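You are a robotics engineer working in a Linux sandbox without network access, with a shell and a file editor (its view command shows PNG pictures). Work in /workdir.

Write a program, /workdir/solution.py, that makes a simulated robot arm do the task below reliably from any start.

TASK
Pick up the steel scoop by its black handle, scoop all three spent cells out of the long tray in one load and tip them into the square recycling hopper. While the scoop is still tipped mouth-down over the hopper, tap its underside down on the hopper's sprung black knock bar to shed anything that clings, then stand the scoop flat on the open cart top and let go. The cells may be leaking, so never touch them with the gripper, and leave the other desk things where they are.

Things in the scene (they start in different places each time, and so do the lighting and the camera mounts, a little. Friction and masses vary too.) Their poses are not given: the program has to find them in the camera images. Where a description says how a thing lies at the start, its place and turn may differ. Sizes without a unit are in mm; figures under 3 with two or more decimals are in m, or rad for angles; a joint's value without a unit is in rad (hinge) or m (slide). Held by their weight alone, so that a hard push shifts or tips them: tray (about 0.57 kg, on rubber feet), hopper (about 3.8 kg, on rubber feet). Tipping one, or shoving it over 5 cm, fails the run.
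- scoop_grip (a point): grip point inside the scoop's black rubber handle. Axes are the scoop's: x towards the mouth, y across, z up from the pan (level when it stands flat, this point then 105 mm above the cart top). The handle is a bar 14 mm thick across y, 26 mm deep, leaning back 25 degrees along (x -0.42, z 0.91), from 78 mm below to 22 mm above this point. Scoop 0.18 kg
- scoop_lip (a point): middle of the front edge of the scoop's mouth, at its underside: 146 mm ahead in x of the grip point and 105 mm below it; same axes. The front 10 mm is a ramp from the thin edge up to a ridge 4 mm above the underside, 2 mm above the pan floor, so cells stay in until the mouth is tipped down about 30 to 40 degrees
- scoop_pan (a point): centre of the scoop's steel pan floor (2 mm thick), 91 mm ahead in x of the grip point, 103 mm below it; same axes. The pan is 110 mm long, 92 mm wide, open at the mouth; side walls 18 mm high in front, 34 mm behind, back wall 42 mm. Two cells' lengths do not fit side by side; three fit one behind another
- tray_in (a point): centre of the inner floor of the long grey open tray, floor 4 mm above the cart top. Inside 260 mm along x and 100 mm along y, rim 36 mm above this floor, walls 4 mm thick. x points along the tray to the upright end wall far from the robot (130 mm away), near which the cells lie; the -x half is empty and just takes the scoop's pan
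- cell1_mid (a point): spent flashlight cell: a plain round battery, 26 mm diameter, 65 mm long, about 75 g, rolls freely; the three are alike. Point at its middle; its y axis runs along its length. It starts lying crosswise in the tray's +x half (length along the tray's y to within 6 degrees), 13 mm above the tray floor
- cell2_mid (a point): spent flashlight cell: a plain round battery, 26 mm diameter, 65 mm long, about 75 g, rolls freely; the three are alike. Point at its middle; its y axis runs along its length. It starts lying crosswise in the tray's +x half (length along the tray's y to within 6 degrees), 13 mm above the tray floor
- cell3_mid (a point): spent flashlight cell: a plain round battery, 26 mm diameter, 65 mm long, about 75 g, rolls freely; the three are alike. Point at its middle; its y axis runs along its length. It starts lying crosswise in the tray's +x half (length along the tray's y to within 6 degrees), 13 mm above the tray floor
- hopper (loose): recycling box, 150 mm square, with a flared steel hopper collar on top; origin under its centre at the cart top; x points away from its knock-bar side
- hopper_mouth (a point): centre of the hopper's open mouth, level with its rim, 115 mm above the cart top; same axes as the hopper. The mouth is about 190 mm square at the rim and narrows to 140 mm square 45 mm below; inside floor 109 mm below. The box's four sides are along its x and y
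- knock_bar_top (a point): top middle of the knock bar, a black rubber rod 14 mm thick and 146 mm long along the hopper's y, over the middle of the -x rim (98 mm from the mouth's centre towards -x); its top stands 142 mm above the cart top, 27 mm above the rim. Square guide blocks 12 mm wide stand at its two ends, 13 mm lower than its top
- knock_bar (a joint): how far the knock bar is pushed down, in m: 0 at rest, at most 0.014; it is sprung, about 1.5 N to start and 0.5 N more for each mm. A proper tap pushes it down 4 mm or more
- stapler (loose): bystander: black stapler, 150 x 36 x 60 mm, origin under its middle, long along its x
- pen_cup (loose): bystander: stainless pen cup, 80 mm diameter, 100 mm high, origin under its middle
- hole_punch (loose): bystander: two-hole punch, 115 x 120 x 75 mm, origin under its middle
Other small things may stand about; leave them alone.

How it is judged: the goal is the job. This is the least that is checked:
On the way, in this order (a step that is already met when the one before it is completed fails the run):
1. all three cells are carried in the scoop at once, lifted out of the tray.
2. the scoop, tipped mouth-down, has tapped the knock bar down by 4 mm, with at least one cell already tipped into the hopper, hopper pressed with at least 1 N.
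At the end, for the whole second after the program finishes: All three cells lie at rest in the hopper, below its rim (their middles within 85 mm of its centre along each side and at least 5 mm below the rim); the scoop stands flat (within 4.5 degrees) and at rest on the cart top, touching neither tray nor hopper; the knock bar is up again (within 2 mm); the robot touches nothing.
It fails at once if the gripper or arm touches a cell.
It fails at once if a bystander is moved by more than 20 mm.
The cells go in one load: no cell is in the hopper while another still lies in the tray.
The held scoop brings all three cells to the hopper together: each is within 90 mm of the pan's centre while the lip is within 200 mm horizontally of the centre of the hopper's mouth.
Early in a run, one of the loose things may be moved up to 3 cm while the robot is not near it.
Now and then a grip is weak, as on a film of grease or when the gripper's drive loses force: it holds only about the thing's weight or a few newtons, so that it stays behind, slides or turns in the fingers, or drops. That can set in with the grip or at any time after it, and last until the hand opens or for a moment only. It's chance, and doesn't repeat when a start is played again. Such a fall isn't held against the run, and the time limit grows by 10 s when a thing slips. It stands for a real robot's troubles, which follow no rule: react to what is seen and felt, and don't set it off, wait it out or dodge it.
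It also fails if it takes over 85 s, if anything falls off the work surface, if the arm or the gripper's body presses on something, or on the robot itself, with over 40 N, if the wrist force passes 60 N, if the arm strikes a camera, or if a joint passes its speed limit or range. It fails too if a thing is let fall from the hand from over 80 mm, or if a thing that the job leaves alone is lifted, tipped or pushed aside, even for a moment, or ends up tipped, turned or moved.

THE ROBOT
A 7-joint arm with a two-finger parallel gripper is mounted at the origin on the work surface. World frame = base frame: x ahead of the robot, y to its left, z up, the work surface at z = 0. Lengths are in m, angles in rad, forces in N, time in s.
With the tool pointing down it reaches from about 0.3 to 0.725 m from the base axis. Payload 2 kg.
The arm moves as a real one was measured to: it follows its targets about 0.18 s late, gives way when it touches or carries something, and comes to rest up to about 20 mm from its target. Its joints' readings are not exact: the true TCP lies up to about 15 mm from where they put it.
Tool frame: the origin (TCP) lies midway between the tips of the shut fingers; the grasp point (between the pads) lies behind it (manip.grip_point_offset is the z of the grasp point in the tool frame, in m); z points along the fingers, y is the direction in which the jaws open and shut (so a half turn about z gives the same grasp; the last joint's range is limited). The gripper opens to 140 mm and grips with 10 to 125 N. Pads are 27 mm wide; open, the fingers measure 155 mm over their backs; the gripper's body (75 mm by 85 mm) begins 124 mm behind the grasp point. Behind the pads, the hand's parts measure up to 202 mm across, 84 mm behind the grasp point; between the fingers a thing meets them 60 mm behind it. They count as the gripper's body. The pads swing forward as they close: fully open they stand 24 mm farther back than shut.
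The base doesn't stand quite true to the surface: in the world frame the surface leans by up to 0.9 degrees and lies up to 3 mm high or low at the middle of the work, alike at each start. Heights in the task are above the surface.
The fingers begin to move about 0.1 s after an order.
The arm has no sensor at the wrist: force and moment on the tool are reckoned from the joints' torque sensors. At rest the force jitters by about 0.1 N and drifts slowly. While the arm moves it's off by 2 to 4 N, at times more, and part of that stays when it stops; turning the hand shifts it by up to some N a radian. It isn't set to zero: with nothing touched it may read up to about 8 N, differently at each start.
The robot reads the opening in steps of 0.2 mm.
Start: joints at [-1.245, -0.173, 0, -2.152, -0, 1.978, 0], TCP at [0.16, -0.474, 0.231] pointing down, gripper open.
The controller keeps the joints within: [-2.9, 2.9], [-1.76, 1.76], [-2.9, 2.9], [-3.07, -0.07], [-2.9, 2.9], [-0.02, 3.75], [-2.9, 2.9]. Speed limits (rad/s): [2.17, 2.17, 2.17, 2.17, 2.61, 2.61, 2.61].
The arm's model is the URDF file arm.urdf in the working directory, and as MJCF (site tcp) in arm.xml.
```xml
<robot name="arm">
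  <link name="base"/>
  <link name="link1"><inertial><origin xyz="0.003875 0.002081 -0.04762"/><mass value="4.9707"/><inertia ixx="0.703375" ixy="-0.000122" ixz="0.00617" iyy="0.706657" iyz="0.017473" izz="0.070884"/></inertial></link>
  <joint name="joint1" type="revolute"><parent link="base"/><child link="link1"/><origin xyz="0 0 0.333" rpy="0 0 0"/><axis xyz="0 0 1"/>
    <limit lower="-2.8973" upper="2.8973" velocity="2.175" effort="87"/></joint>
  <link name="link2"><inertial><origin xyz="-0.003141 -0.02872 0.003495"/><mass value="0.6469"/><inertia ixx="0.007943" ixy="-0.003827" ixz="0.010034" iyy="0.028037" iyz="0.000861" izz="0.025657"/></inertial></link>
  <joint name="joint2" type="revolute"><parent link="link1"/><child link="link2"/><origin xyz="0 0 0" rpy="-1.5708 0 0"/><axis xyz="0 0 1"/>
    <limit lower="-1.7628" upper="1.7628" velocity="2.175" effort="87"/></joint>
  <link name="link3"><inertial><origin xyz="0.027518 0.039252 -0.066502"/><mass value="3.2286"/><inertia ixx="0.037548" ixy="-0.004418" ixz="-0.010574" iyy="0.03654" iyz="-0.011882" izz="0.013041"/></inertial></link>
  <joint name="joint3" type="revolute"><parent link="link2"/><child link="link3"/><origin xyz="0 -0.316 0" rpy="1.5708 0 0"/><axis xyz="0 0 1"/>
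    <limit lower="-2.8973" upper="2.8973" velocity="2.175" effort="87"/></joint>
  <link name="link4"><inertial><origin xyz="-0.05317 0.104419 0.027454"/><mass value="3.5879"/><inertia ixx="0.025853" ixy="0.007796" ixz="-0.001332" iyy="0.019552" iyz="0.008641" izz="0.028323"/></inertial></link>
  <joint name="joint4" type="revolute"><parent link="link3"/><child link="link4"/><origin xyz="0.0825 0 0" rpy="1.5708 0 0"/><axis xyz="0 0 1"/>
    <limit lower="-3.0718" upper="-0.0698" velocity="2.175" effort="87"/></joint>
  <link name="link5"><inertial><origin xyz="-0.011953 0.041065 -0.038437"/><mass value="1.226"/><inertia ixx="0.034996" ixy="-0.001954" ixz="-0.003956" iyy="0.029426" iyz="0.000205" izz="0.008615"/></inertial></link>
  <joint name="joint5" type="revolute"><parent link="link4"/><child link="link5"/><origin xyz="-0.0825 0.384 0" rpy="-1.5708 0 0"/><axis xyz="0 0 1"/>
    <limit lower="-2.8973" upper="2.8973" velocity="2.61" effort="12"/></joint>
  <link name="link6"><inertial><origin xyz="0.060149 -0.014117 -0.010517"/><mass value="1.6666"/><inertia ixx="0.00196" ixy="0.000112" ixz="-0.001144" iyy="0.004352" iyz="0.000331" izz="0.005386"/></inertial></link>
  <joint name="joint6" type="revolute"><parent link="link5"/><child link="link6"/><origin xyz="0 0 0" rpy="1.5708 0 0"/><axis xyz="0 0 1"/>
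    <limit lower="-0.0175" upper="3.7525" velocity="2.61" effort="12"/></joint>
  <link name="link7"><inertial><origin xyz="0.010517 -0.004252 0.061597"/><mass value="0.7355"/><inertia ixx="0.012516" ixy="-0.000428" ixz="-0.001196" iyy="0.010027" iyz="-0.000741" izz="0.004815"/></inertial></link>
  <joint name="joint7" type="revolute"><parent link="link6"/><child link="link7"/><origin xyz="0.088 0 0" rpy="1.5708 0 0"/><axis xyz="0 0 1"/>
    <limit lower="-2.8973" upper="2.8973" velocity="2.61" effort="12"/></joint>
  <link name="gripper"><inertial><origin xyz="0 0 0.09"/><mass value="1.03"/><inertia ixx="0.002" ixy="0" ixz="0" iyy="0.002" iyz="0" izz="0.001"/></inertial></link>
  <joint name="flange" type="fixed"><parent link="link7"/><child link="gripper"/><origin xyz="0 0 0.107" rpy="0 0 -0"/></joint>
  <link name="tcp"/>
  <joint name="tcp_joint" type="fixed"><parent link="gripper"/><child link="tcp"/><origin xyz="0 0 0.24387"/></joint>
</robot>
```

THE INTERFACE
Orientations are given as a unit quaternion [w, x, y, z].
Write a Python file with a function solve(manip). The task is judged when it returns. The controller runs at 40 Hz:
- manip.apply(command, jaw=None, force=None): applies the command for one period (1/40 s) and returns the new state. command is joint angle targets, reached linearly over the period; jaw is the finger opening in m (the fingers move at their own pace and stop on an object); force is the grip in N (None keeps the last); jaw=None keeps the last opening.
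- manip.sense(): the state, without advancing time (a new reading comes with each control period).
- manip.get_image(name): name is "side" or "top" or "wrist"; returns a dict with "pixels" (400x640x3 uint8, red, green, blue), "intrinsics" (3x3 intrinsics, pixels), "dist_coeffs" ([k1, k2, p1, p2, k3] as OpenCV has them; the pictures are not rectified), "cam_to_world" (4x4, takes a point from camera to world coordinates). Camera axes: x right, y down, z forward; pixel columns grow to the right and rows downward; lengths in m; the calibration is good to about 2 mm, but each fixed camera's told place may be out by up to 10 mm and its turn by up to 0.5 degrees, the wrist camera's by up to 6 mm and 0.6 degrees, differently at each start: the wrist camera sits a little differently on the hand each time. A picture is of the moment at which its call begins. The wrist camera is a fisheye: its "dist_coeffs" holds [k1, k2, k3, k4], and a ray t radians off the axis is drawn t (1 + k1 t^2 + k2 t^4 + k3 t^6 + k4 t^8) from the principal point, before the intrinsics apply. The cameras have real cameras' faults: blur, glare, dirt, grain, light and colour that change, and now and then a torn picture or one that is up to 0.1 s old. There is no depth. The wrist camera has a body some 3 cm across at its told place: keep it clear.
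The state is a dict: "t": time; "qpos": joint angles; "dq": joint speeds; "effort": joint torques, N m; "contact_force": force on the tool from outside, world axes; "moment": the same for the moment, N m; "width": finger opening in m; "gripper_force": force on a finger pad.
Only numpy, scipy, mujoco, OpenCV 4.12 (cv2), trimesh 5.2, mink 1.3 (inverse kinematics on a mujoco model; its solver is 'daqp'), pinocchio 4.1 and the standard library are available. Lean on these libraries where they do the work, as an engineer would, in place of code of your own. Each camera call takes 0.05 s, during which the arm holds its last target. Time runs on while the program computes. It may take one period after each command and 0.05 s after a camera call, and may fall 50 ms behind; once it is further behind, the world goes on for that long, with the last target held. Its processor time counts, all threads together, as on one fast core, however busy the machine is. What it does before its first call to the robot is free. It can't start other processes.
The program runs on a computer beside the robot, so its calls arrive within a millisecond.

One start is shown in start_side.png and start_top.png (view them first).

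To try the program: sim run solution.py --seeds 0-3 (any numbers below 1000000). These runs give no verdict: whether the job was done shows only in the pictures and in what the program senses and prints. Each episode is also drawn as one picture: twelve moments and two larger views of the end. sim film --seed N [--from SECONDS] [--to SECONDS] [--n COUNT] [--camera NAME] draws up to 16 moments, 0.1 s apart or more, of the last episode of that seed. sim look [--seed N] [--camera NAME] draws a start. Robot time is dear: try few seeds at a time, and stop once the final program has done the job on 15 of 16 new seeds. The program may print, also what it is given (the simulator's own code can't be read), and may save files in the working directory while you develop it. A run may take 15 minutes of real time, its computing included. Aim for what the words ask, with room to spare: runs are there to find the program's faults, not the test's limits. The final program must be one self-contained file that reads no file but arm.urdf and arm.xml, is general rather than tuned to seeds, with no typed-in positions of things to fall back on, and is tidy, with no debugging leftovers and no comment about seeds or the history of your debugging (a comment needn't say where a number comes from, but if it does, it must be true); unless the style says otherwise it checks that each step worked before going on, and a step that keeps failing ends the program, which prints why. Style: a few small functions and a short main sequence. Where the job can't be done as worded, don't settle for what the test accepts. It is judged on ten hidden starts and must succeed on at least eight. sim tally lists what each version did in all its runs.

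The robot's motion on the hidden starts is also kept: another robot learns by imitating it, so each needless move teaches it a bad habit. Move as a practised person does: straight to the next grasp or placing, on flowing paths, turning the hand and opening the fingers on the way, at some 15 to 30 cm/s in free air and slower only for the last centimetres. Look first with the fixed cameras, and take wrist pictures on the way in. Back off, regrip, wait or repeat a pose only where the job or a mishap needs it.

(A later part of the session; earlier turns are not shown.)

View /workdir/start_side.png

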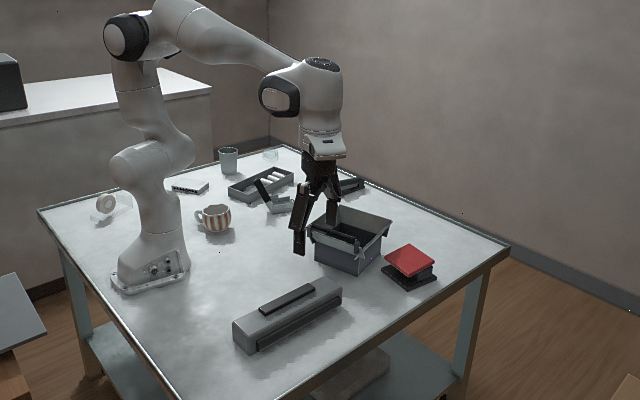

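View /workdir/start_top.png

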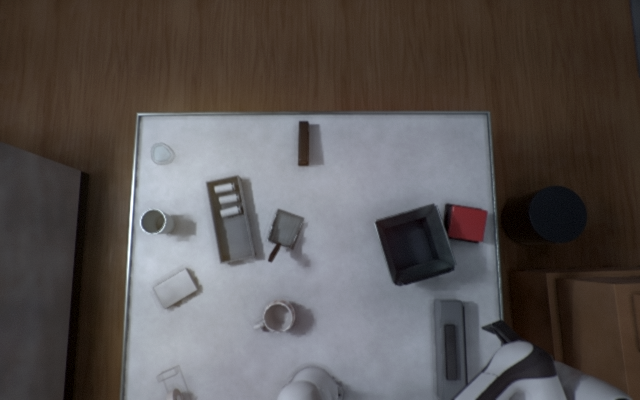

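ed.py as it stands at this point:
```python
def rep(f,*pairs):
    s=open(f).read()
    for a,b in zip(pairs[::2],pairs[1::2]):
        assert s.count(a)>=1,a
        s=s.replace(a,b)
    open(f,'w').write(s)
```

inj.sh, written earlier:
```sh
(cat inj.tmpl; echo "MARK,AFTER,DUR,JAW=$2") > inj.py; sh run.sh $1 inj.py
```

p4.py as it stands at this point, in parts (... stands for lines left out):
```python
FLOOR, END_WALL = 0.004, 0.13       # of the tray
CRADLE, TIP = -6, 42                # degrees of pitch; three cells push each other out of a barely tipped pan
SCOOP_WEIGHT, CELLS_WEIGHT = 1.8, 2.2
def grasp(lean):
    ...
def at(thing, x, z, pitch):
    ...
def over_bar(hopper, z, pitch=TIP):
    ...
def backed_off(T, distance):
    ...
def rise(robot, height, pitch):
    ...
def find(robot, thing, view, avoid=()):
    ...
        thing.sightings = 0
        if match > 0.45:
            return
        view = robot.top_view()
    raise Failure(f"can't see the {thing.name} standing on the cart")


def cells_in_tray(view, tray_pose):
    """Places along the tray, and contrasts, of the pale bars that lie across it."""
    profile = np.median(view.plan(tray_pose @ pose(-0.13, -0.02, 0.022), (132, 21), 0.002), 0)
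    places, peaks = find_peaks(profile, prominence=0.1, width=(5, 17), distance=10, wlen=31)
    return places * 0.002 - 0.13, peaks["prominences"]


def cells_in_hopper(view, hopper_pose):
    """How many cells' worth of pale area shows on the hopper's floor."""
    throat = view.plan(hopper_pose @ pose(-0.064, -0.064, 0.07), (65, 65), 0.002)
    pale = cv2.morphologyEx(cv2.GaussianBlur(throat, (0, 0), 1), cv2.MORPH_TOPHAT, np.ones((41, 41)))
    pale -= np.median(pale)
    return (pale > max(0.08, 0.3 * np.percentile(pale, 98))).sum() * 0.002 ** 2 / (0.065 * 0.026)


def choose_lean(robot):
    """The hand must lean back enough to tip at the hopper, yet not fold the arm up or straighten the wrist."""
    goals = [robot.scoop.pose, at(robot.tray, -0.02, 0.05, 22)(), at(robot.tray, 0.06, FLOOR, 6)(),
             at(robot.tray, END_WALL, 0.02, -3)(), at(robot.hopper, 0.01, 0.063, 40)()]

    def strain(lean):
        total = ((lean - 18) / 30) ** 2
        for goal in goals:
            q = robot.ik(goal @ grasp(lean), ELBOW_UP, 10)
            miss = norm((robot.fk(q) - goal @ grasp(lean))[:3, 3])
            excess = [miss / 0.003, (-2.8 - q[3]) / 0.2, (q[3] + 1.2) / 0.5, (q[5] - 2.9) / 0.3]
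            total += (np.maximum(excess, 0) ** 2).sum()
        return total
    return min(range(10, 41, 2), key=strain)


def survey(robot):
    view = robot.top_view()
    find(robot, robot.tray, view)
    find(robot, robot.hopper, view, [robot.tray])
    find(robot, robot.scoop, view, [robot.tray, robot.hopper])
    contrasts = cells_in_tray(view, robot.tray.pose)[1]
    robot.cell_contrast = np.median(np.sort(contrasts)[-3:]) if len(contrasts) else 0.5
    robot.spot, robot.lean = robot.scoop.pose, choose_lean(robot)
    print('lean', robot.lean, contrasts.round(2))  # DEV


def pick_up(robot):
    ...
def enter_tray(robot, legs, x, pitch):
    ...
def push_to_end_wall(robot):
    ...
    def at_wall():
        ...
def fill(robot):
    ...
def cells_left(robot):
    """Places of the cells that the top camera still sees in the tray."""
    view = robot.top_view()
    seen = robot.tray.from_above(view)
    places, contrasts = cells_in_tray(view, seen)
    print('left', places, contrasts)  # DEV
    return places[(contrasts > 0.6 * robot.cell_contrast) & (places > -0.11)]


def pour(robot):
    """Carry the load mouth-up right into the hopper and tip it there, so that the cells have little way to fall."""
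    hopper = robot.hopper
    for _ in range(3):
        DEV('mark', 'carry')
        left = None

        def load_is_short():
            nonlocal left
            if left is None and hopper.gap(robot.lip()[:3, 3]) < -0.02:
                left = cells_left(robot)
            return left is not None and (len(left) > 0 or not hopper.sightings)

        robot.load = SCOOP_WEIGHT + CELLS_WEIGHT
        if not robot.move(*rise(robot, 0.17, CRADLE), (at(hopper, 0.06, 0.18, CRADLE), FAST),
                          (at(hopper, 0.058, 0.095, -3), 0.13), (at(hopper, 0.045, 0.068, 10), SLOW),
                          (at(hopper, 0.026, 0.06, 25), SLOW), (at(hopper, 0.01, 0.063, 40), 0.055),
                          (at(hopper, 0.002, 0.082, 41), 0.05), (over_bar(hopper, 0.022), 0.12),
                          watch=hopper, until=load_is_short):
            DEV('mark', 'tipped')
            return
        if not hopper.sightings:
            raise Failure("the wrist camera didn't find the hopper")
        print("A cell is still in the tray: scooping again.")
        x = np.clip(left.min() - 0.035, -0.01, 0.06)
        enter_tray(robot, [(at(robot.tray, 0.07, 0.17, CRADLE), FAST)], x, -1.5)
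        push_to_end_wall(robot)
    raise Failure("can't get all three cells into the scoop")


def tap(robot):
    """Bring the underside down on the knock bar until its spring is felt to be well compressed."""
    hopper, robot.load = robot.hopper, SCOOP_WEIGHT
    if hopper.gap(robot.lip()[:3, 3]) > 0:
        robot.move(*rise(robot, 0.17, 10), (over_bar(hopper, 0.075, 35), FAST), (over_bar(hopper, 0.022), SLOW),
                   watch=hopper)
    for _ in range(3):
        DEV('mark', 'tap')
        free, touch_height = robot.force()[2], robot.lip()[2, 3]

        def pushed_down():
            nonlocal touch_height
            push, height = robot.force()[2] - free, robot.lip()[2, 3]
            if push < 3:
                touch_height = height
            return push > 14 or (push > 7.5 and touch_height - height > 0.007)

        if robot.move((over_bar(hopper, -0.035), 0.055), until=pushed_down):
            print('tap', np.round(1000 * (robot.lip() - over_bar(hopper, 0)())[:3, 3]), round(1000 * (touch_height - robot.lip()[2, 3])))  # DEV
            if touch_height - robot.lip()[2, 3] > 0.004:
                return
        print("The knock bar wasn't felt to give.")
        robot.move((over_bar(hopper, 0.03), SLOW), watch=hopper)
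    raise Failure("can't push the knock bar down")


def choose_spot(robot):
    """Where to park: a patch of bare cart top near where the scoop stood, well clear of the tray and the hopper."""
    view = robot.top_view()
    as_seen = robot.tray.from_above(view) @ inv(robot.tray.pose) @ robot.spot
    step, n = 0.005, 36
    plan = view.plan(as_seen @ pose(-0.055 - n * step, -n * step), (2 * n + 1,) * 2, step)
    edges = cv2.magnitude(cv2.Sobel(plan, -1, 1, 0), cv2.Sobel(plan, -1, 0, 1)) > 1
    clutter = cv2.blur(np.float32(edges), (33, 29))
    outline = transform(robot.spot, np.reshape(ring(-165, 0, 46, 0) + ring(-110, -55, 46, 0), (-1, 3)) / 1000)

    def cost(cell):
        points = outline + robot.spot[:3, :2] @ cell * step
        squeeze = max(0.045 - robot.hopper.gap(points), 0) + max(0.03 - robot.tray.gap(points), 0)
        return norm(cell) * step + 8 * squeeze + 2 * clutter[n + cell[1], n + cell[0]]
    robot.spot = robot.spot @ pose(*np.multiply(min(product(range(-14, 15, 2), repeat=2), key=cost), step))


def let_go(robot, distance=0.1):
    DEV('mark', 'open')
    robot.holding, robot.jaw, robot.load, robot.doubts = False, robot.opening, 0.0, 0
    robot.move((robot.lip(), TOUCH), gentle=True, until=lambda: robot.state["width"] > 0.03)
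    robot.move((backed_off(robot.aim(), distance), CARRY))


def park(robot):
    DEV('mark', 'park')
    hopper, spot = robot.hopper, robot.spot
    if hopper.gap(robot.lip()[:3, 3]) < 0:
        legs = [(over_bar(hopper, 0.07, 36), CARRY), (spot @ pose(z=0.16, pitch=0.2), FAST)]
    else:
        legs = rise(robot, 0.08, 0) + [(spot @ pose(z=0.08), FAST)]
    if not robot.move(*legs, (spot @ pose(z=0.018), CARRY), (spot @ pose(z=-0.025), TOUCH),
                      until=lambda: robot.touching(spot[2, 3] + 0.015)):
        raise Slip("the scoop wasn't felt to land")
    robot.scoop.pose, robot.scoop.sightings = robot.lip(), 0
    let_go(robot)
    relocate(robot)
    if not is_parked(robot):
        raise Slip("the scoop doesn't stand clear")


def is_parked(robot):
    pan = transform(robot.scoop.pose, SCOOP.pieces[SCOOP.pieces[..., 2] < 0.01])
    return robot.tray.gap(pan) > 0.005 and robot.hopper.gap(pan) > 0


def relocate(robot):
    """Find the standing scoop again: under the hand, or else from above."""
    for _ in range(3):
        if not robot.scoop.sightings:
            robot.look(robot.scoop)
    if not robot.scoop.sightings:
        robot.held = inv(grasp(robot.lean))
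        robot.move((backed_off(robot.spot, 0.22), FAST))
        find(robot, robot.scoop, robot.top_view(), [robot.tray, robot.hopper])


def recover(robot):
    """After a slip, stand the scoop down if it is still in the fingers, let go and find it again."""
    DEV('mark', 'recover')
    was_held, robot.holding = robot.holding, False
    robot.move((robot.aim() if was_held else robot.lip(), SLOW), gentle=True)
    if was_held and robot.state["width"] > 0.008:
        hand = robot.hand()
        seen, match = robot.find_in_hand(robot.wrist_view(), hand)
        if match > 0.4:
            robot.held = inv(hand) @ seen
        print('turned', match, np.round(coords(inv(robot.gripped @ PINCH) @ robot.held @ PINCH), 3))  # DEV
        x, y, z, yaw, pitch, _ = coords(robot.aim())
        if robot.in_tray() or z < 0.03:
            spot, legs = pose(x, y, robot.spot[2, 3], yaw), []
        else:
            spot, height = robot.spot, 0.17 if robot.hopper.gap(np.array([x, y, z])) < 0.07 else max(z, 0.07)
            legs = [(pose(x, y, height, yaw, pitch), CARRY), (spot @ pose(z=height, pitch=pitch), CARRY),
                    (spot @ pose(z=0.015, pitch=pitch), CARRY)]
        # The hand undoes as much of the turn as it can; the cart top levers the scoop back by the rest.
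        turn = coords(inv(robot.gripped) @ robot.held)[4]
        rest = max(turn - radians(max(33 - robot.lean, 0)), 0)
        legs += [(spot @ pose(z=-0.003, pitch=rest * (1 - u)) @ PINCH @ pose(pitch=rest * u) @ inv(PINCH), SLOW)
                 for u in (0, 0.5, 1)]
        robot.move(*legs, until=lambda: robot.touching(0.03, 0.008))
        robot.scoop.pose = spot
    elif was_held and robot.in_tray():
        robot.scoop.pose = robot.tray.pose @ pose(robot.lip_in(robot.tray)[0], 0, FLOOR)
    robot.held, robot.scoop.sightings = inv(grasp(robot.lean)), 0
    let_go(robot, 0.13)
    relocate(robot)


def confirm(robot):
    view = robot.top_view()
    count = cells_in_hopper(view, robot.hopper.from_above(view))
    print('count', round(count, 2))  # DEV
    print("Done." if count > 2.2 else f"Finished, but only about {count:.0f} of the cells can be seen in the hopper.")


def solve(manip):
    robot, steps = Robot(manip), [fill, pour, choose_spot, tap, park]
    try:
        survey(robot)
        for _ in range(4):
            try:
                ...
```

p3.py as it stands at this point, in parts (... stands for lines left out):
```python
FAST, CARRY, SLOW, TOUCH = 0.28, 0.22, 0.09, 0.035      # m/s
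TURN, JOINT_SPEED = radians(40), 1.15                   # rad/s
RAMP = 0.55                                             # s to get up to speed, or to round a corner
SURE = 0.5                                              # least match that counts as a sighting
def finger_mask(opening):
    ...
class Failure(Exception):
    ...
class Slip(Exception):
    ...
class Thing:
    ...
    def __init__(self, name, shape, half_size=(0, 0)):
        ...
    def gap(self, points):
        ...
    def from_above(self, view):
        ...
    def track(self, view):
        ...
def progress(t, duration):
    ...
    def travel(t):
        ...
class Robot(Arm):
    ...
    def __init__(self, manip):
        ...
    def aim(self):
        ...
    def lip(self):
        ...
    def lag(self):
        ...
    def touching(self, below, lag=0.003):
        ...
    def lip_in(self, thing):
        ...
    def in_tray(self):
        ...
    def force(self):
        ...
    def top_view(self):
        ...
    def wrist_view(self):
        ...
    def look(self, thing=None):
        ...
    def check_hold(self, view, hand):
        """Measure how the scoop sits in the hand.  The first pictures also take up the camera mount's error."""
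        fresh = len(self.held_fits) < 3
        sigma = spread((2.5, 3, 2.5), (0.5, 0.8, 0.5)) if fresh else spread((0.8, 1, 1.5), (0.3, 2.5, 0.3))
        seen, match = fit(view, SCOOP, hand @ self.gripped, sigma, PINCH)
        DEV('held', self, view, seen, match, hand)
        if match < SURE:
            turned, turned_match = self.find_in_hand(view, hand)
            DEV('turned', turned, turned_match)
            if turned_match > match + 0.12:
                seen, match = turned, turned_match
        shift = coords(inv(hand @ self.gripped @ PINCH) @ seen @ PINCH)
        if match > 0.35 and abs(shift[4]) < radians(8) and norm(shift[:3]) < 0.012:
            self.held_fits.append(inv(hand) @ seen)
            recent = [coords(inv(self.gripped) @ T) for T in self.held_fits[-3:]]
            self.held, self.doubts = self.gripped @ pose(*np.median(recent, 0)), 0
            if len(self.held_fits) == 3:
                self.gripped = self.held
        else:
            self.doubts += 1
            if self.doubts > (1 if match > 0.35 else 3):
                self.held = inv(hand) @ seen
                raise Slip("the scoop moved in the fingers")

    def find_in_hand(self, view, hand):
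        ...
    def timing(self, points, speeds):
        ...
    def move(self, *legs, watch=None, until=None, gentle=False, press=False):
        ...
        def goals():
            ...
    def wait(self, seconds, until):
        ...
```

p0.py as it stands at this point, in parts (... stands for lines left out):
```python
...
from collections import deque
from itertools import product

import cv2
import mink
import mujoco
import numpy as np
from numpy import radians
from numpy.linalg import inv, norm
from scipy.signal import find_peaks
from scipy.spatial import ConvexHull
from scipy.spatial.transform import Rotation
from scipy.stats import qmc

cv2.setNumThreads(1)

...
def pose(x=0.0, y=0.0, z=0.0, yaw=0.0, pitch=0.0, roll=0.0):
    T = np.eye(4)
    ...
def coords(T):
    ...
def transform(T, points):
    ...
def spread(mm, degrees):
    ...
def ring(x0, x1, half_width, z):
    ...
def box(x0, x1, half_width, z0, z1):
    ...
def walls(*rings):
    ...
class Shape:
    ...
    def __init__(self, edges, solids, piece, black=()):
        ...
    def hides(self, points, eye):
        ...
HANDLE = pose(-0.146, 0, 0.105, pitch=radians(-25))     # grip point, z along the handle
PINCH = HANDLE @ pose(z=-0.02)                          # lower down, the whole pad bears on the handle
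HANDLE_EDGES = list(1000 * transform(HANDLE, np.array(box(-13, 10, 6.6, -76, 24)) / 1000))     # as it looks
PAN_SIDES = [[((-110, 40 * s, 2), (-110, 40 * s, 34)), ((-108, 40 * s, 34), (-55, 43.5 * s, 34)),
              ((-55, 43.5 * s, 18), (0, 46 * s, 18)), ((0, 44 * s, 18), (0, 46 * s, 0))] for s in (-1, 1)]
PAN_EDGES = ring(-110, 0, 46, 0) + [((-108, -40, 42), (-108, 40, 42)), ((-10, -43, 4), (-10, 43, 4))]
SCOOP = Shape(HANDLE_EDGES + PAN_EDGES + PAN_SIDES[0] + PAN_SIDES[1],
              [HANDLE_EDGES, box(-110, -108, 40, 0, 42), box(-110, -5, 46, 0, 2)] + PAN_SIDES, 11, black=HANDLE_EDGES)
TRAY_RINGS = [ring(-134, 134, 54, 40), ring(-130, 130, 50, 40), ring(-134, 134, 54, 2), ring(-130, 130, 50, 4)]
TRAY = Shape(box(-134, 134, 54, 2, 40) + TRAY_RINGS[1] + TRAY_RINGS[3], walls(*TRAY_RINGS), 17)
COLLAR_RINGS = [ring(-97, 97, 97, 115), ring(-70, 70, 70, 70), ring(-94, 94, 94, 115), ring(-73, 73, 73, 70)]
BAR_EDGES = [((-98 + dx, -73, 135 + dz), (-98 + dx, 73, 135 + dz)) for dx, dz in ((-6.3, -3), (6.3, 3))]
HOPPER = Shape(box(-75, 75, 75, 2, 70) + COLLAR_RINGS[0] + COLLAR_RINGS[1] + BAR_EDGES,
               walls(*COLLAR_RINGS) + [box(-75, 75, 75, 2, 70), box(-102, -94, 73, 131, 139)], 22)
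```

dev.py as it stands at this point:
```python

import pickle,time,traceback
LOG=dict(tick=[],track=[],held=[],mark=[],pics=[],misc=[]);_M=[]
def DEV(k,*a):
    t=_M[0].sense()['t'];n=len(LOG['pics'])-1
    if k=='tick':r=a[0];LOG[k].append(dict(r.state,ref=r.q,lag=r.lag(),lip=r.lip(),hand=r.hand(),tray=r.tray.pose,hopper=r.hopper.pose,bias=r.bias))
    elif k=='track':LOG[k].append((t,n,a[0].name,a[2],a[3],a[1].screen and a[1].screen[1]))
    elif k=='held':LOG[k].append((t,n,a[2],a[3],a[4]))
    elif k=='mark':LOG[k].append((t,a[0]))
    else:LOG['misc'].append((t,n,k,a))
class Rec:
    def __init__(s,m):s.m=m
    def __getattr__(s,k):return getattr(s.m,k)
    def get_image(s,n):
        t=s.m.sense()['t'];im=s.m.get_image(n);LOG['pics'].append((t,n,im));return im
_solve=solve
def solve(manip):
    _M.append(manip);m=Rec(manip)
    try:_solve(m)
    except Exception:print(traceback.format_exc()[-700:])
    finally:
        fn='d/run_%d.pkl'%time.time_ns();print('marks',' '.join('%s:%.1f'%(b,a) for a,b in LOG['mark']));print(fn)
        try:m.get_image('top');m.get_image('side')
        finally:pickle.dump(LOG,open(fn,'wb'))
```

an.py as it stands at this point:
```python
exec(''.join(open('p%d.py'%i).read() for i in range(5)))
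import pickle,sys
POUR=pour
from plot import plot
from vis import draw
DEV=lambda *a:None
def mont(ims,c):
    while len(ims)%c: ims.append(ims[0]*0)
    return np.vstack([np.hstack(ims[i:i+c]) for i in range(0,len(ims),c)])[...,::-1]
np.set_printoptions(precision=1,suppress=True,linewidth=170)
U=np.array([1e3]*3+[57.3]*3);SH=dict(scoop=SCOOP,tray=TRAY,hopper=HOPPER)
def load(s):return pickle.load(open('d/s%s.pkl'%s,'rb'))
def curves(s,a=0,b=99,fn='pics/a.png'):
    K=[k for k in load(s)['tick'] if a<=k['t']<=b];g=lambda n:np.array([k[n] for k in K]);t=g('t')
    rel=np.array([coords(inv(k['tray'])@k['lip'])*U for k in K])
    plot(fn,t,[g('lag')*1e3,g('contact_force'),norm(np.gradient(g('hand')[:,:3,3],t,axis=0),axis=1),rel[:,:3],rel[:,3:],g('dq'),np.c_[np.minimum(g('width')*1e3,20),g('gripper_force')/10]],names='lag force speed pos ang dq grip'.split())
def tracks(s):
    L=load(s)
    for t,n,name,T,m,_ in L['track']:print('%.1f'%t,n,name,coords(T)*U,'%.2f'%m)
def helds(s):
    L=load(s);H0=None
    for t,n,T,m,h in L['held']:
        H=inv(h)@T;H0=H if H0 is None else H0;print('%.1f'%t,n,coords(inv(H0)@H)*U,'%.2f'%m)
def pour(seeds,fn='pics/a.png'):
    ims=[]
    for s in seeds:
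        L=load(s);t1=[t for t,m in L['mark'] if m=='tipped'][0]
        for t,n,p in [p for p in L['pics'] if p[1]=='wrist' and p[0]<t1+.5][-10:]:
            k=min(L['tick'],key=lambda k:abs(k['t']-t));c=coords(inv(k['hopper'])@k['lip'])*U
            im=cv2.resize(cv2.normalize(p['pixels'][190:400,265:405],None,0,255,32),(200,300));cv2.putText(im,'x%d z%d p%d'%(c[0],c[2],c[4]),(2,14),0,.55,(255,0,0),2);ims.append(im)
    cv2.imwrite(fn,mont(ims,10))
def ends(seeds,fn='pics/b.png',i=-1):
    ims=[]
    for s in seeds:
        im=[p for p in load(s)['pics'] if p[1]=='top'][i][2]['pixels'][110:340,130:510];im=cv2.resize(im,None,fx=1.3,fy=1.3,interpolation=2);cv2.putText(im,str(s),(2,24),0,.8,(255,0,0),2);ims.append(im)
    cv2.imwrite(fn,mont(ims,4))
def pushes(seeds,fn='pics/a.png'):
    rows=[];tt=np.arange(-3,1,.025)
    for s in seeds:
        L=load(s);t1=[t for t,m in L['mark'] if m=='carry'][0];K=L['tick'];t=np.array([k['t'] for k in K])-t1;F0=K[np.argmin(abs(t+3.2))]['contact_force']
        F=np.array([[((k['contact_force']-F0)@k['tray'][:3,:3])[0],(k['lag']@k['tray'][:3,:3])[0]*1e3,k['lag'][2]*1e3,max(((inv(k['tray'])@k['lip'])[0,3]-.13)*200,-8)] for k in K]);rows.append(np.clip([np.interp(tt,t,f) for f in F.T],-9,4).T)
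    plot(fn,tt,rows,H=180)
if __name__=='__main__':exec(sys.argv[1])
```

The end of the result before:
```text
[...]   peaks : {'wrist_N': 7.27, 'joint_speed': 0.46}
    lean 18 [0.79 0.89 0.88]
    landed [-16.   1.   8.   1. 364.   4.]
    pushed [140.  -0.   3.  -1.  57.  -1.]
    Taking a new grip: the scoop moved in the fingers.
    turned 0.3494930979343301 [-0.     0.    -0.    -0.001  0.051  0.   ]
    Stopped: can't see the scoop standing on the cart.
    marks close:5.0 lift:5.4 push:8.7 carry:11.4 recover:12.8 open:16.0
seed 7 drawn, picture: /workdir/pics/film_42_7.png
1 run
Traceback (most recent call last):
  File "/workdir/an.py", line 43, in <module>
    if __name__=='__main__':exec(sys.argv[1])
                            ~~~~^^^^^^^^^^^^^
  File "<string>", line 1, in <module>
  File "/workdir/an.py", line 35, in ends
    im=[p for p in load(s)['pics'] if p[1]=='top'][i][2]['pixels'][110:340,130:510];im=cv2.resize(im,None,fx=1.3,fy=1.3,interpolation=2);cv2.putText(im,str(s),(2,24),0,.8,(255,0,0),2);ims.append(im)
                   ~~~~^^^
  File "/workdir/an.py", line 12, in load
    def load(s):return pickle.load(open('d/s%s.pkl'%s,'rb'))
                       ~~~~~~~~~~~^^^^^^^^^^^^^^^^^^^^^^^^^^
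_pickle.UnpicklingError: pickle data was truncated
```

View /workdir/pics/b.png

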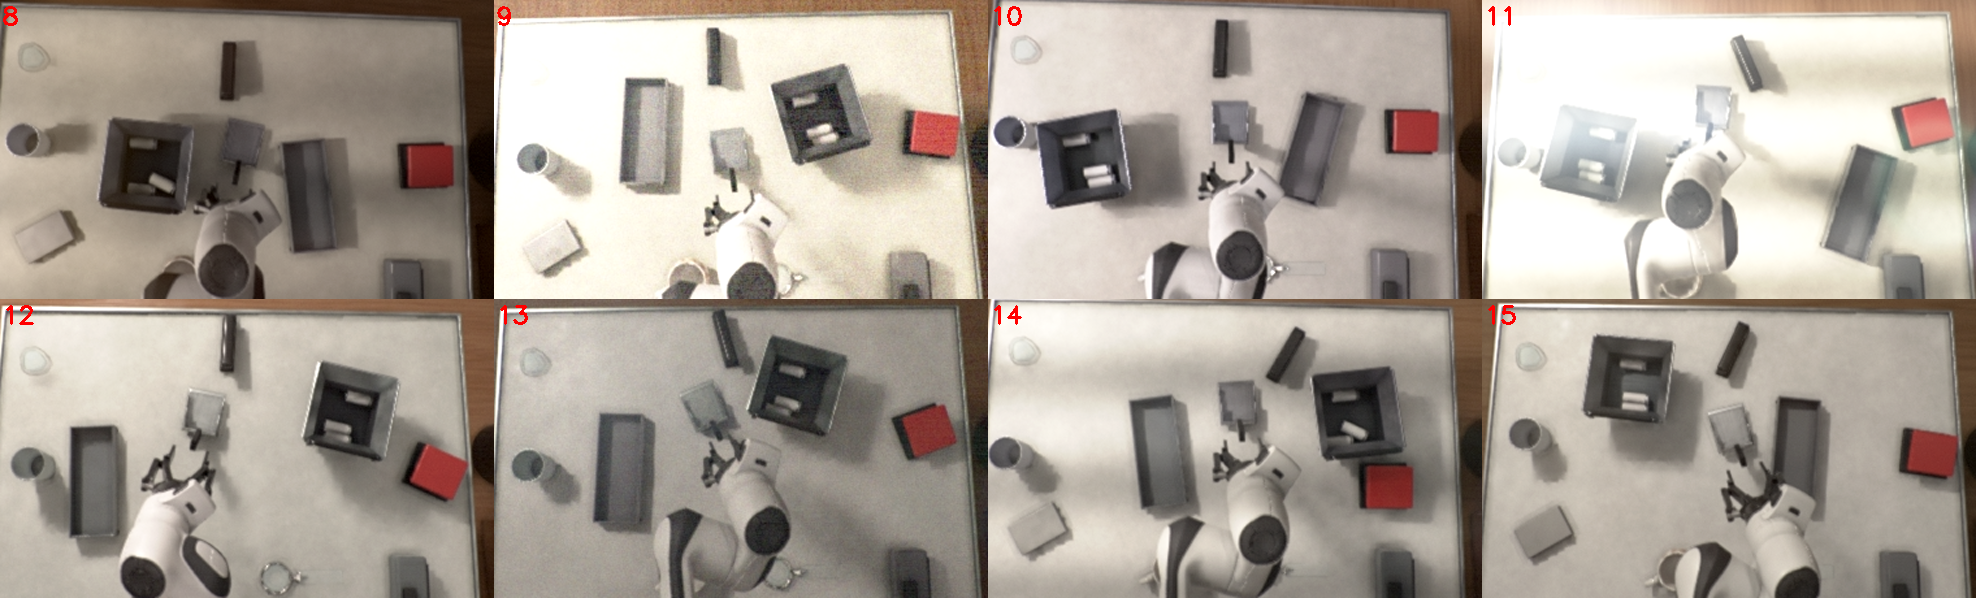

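```bash
cd /workdir; python3 - <<'E'
from ed import rep
def between(f,a,b,new):
    s=open(f).read();i=s.index(a);j=s.index(b,i);open(f,'w').write(s[:i]+new+s[j:])
between('p4.py','def cells_in_tray','def choose_lean','''def paleness(view, tray_pose):
    """Places along the tray, and by how much something of a cell's width stands out from the floor there."""
    plan = view.plan(tray_pose @ pose(-0.12, -0.036, 0.022), (123, 37), 0.002)
    profile = grey_opening(plan, (6, 8)).max(0)
    return np.arange(123) * 0.002 - 0.12, white_tophat(profile, 61, mode="constant", cval=np.median(profile))


def cells_in_hopper(view, hopper_pose, contrast):
    """How many cells' worth of pale area shows through the hopper's throat."""
    throat = view.plan(hopper_pose @ pose(-0.064, -0.064, 0.07), (65, 65), 0.002)
    pale = white_tophat(grey_opening(throat, 4), 41)
    return (pale - np.median(pale) > 0.18 * contrast).sum() * 0.002 ** 2 / (0.065 * 0.026)


''')
between('p4.py','    contrasts = cells_in','    robot.spot, robot.lean','    robot.cell_contrast = np.percentile(paleness(view, robot.tray.pose)[1], 90)\n')
between('p4.py','    seen = robot.tray.from_above(view)\n    places','def pour','''    places, pale = paleness(view, robot.tray.from_above(view))
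    print('left', round(pale.max() / robot.cell_contrast, 2))  # DEV
    return places[pale > 0.55 * robot.cell_contrast]


def refill(robot, legs, left):
    """Go back for cells left in the tray, keeping the pan level for those it already holds."""
    print("There are cells in the tray: scooping again.")
    enter_tray(robot, legs + [(at(robot.tray, 0.07, 0.14, CRADLE), FAST)], np.clip(left.min() - 0.02, -0.01, 0.06), -1)
    push_to_end_wall(robot)


''')
between('p4.py','        print("A cell is still','    raise Failure("can\'t get all','        refill(robot, [(robot.spot @ pose(z=0.18, pitch=radians(CRADLE)), FAST)], left)\n')
between('p4.py','def relocate','def confirm','''def relocate(robot):
    """Find the standing scoop again: under the hand, or else from above."""
    for _ in range(3):
        if not robot.scoop.sightings:
            robot.look(robot.scoop)
    if not robot.scoop.sightings:
        robot.move((pose(z=0.07) @ robot.aim(), CARRY), (backed_off(robot.spot, 0.22), FAST))
        find(robot, robot.scoop, robot.top_view(), [robot.tray, robot.hopper])


def stand_down(robot):
    """Stand a scoop that hangs askew in the fingers on the nearest safe surface."""
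    x, y, z, yaw, pitch, _ = coords(robot.aim())
    if robot.in_tray():
        spot, legs = at(robot.tray, np.clip(robot.lip_in(robot.tray)[0], -0.012, END_WALL), FLOOR, 0)(), []
    elif z < 0.025:
        spot, legs = pose(x, y, robot.spot[2, 3], yaw), []
    else:
        spot, height = robot.spot, 0.17 if robot.hopper.gap(np.array([x, y, z])) < 0.05 else max(z, 0.07)
        legs = [(pose(x, y, height, yaw, pitch), CARRY), (spot @ pose(z=height, pitch=pitch), CARRY),
                (spot @ pose(z=0.015, pitch=pitch), CARRY)]
    # The hand undoes as much of the turn as it can; the surface levers the scoop back by the rest.
    turn = coords(inv(robot.gripped) @ robot.held)[4]
    rest = max(turn - radians(max(28 - robot.lean, 0)), 0)
    legs += [(spot @ pose(z=-0.003, pitch=rest * (1 - u)) @ PINCH @ pose(pitch=rest * u) @ inv(PINCH), SLOW)
             for u in (0, 0.5, 1)]
    robot.move(*legs, until=lambda: robot.touching(0.03, 0.008))
    robot.scoop.pose = spot


def recover(robot):
    """After a slip, stand the scoop down if it is still in the fingers, let go and find it again."""
    DEV('mark', 'recover')
    scoop, was_held, robot.holding = robot.scoop, robot.holding, False
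    robot.move((robot.aim() if was_held else robot.lip(), SLOW), gentle=True)
    scoop.sightings = 0
    if was_held and robot.state["width"] > 0.008:
        hand, view = robot.hand(), robot.wrist_view()
        seen, match = robot.find_in_hand(view, hand)
        if match > 0.4:
            robot.held = inv(hand) @ seen
        print('turned', match, np.round(coords(inv(robot.gripped @ PINCH) @ robot.held @ PINCH), 3))  # DEV
        stand_down(robot)
    robot.held = inv(grasp(robot.lean))
    let_go(robot)
    clear = max(0.13 - robot.lip()[2, 3], 0)
    robot.move((backed_off(robot.aim(), clear), CARRY), (backed_off(scoop.pose, 0.14), CARRY))
    relocate(robot)


''')
between('p4.py','def let_go','    DEV','def let_go(robot):\n')
rep('p4.py','    robot.move((backed_off(robot.aim(), distance), CARRY))\n','','''    let_go(robot)
    relocate(robot)
    if not''','''    let_go(robot)
    robot.move((backed_off(robot.aim(), 0.1), CARRY))
    relocate(robot)
    if not''','contrasts.round(2)','round(robot.cell_contrast, 2)','robot.hopper.from_above(view))','robot.hopper.from_above(view), robot.cell_contrast)',
'''    hopper = robot.hopper
    for _ in range(3):
''','''    hopper = robot.hopper
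    if not robot.in_tray() and len(left := cells_left(robot)):      # spilt back in a slip
        refill(robot, rise(robot, 0.1, CRADLE), left)
    for _ in range(3):
''',
'''        free, touch_height = robot.force()[2], robot.lip()[2, 3]
''','''        free = robot.force()[2]
        top = touch_height = robot.lip()[2, 3]
''','''            nonlocal touch_height
            push, height = robot.force()[2] - free, robot.lip()[2, 3]
            if push < 3:
''','''            nonlocal free, touch_height
            push, height = robot.force()[2] - free, robot.lip()[2, 3]
            if top - height < 0.009 and push < 2:      # the reading shifts as the arm starts to move
                free += 0.3 * push
            if push < 2:
''','push > 14 or (push > 7.5 and','push > 12 or (push > 6 and','over_bar(hopper, 0.022)','over_bar(hopper, 0.025)')
rep('p3.py','''            if len(self.held_fits) == 3:
''','''            x, y, _, yaw = coords(hand @ self.held)[:4]
            self.scoop.pose = pose(x, y, self.scoop.pose[2, 3], yaw)       # where to look, should it drop
            if len(self.held_fits) == 3:
''')
rep('p0.py','from scipy.signal import find_peaks','from scipy.ndimage import grey_opening, white_tophat')
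rep('dev.py',"finally:pickle.dump(LOG,open(fn,'wb'))","""finally:
            if len(LOG['pics'])>66:
                for p in LOG['pics']:p[2]['pixels']=cv2.imencode('.jpg',p[2]['pixels'])[1]
            pickle.dump(LOG,open(fn,'wb'))""")
rep('an.py',"def load(s):return pickle.load(open('d/s%s.pkl'%s,'rb'))","""def load(s):
    L=pickle.load(open('d/s%s.pkl'%s,'rb'))
    for p in L['pics']:
        if p[2]['pixels'].ndim<3:p[2]['pixels']=cv2.imdecode(p[2]['pixels'],1)
    return L""")
E
python3 an.py "
np.set_printoptions(precision=2)
for s in [0,1,2,3,5,6]+list(range(8,16)):
  L=load(s);h=Thing('',HOPPER);h.pose=L['tick'][-1]['hopper'];t=Thing('',TRAY);t.pose=L['tick'][-1]['tray'];V=[View(p[2]) for p in L['pics'] if p[1]=='top'];c=np.percentile(paleness(V[0],L['tick'][0]['tray'])[1],90)
  print(s,round(c,2),np.array([paleness(v,t.from_above(v))[1].max()/c for v in V]),np.array([cells_in_hopper(v,h.from_above(v),c) for v in (V[0],V[-1])]))"
sh inj.sh 4 "'lift',1.2,99,.0138"; sh inj.sh 7 "'carry',0,1.1,.0145"; sh inj.sh 9 "'lift',1.1,.3,.0139"; python3 an.py "ends([4,7,9]);curves(4)"
```

View /workdir/pics/b.png

View /workdir/pics/a.png

```text
0 0.6 [1.73 0.07 0.16] [0.01 1.32]
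1 0.37 [1.36 0.1  0.09] [0.83 1.51]
2 0.71 [1.43 0.09 0.23 0.24 0.2 ] [1.8  3.86]
3 0.52 [1.17 0.03 0.03 0.03 0.03] [1.45 3.85]
5 0.5 [1.52 0.21 0.21 0.21 0.21] [1.72 3.09]
6 0.48 [2.14 0.17 0.16 0.14 0.03] [2.37 3.88]
8 0.54 [1.19 0.48 0.34 0.17 0.18] [1.1  3.26]
9 0.59 [1.07 0.04 0.06 0.03 0.05] [1.58 3.55]
10 0.59 [1.43 0.03 0.04 0.08 0.08] [0.72 4.35]
11 0.45 [1.07 0.17 0.18 0.56 0.39] [0.   2.53]
12 0.71 [1.38 0.04 0.03 0.05 0.06] [1.44 4.01]
13 0.56 [1.21 0.16 0.14 0.15 0.15] [0.85 3.47]
14 0.63 [1.3  0.12 0.27 0.17 0.16] [2.2  3.67]
15 0.68 [1.32 0.02 0.02 0.78 0.78] [2.25 3.79]
seed 4: ran (37.23 s, 0.35 s of it while the program computed)
  peaks : {'wrist_N': 6.38, 'joint_speed': 0.53}
    lean 18 0.57
    landed [-16.  -1.   4.   1. 363.  -3.]
    pushed [129.  -1.   4.  -4.  40.   4.]
    Taking a new grip: the scoop moved in the fingers.
    turned 0.7082173583257843 [-0.006 -0.    -0.005  0.     0.837 -0.001]
    left 0.97
    There are cells in the tray: scooping again.
    landed [ 34.  -2.   9.   0. -24.  -2.]
    pushed [129.  -1.   6.  -1.  28.   2.]
    left 0.24
    tap [ 3. -1. -9.] 7
    count 3.39
    Done.
    marks close:4.5 lift:4.9 push:8.3 carry:10.6 recover:11.8 open:15.5 close:19.1 push:22.7 carry:24.6 tipped:30.4 tap:30.5 park:31.4 open:34.5
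seed 4 drawn, picture: /workdir/pics/film_43_4.png
1 run
seed 7: ran (29.18 s, 0.31 s of it while the program computed)
  peaks : {'wrist_N': 6.3, 'joint_speed': 0.5}
    lean 18 0.7
    landed [-16.   1.   8.   1. 362.   3.]
    pushed [129.   1.   9.   1.  37.   2.]
    Taking a new grip: the scoop moved in the fingers.
    left 0.08
    tap [  3.   1. -13.] 11
    count 3.5
    Done.
    marks close:5.0 lift:5.4 push:8.7 carry:11.0 recover:12.0 open:12.5 close:15.5 carry:15.8 tipped:21.8 tap:21.9 park:22.9 open:26.5
seed 7 drawn, picture: /workdir/pics/film_44_7.png
1 run
seed 9: ran (37.38 s, 0.41 s of it while the program computed)
  peaks : {'wrist_N': 8.34, 'joint_speed': 0.74}
    lean 18 0.59
    Taking a new grip: the scoop moved in the fingers.
    turned 0.6540299711881836 [-0.001 -0.    -0.004  0.001  0.214  0.   ]
    Taking a new grip: the scoop left the fingers.
    landed [-16.   1.   6.   3. 361.   6.]
    pushed [130.   1.   6.  -1.  37.   2.]
    left 0.05
    tap [  4.   0. -10.] 13
    count 3.53
    Done.
    marks close:4.5 lift:4.9 recover:6.7 open:9.8 close:13.6 lift:13.9 recover:14.7 open:15.2 close:18.4 lift:18.8 push:22.3 carry:24.6 tipped:30.4 tap:30.5 park:31.5 open:34.7
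seed 9 drawn, picture: /workdir/pics/film_45_9.png
1 run
```

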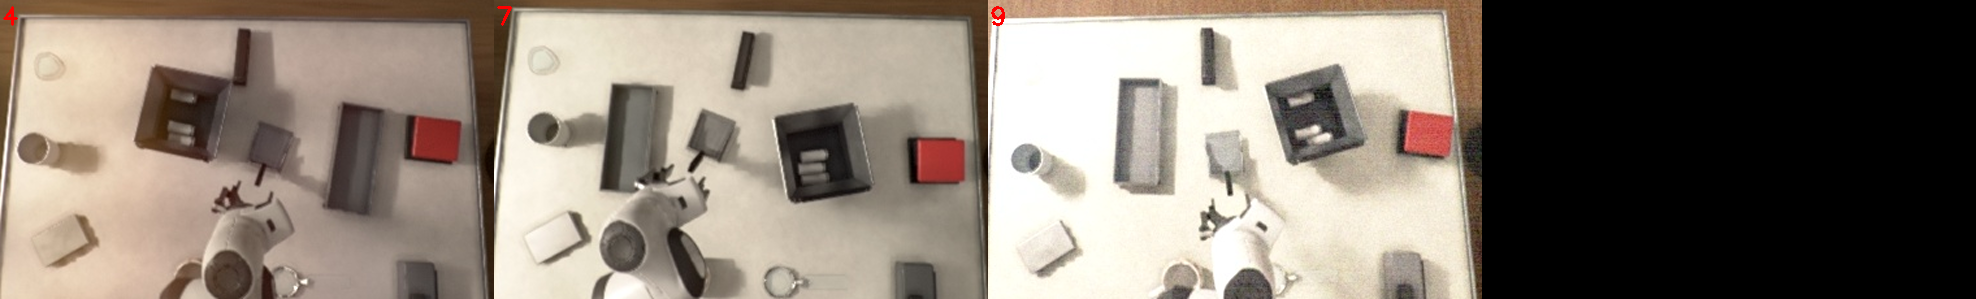

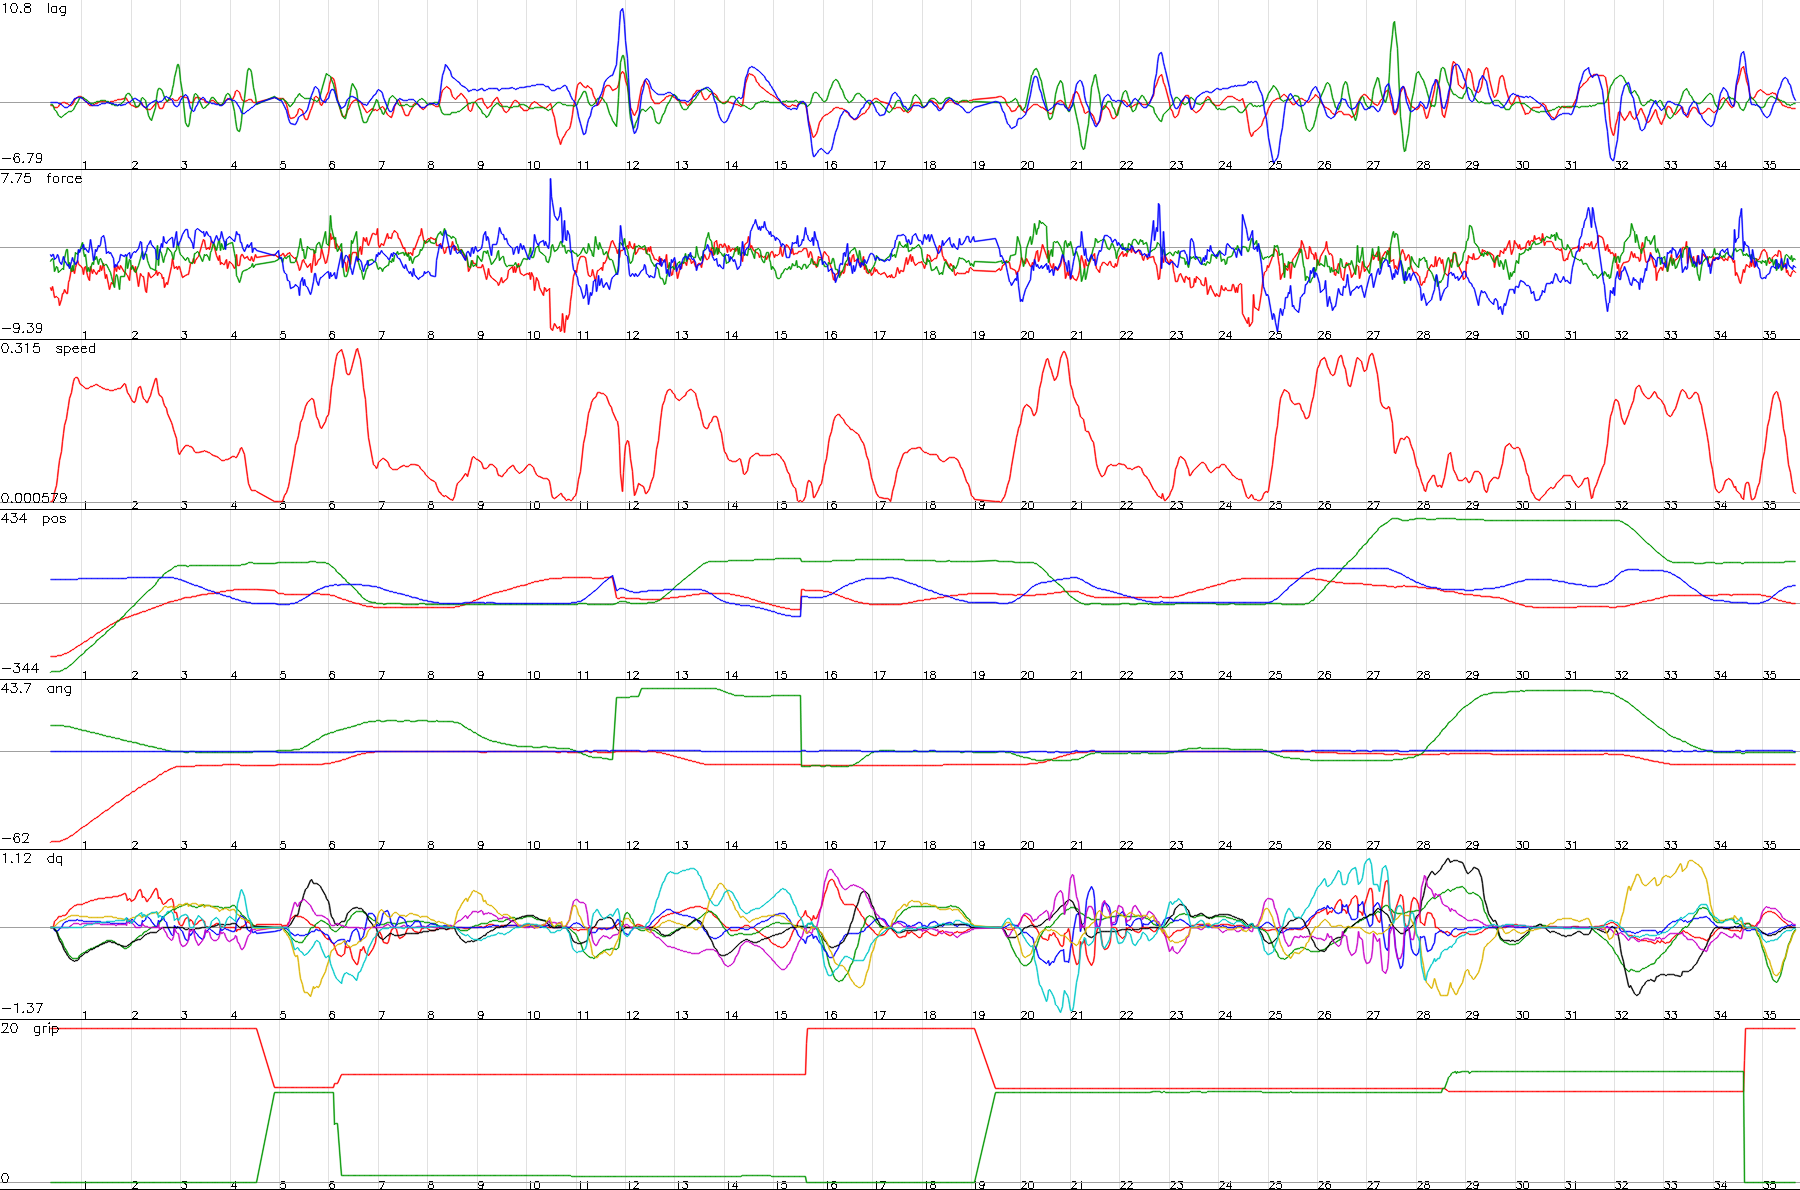

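```bash
cd /workdir; python3 an.py "
L=load(9);ims=[p[2]['pixels'] for p in L['pics'] if 13.2<p[0]<16.9][:5]
print([(round(k['t'],2),round(k['width']*1e3,1),round(k['gripper_force'])) for k in L['tick'] if 13.8<k['t']<14.8][::2])
ims.append([p for p in load(8)['pics'] if p[1]=='top'][1][2]['pixels']);cv2.imwrite('pics/a.png',mont(ims,3))
np.set_printoptions(precision=2)
for s in range(16):
  L=load(s);h=Thing('',HOPPER);h.pose=L['tick'][-1]['hopper'];V=[View(p[2]) for p in L['pics'] if p[1]=='top']
  f=lambda v,T:cv2.GaussianBlur(v.plan(T@pose(-.066,-.066,.07),(67,67),.002),(0,0),1.5)
  d=f(V[-1],h.from_above(V[-1]))-f(V[0],L['tick'][0]['hopper']);d-=np.median(d);print(s,round((d>max(.06,.3*np.percentile(d,98))).sum()*4/65/26,2),end='; ')
"
```

View /workdir/pics/a.png

```text
[(13.93, 11.9, 117), (14.03, 11.9, 117), (14.07, 11.7, 118), (14.12, 12.3, 86), (14.18, 13.7, 17), (14.22, 13.7, 10), (14.32, 13.7, 8), (14.38, 13.7, 6), (14.43, 13.7, 5), (14.47, 13.5, 7), (14.53, 13.2, 9), (14.68, 0.0, 0), (14.72, 0.0, 0), (14.78, 0.0, 0)]
0 1.07; 1 1.03; 2 2.84; 3 2.66; 4 2.69; 5 2.67; 6 2.86; 7 2.98; 8 2.7; 9 2.71; 10 2.8; 11 2.06; 12 2.72; 13 2.49; 14 2.6; 15 2.7;
```

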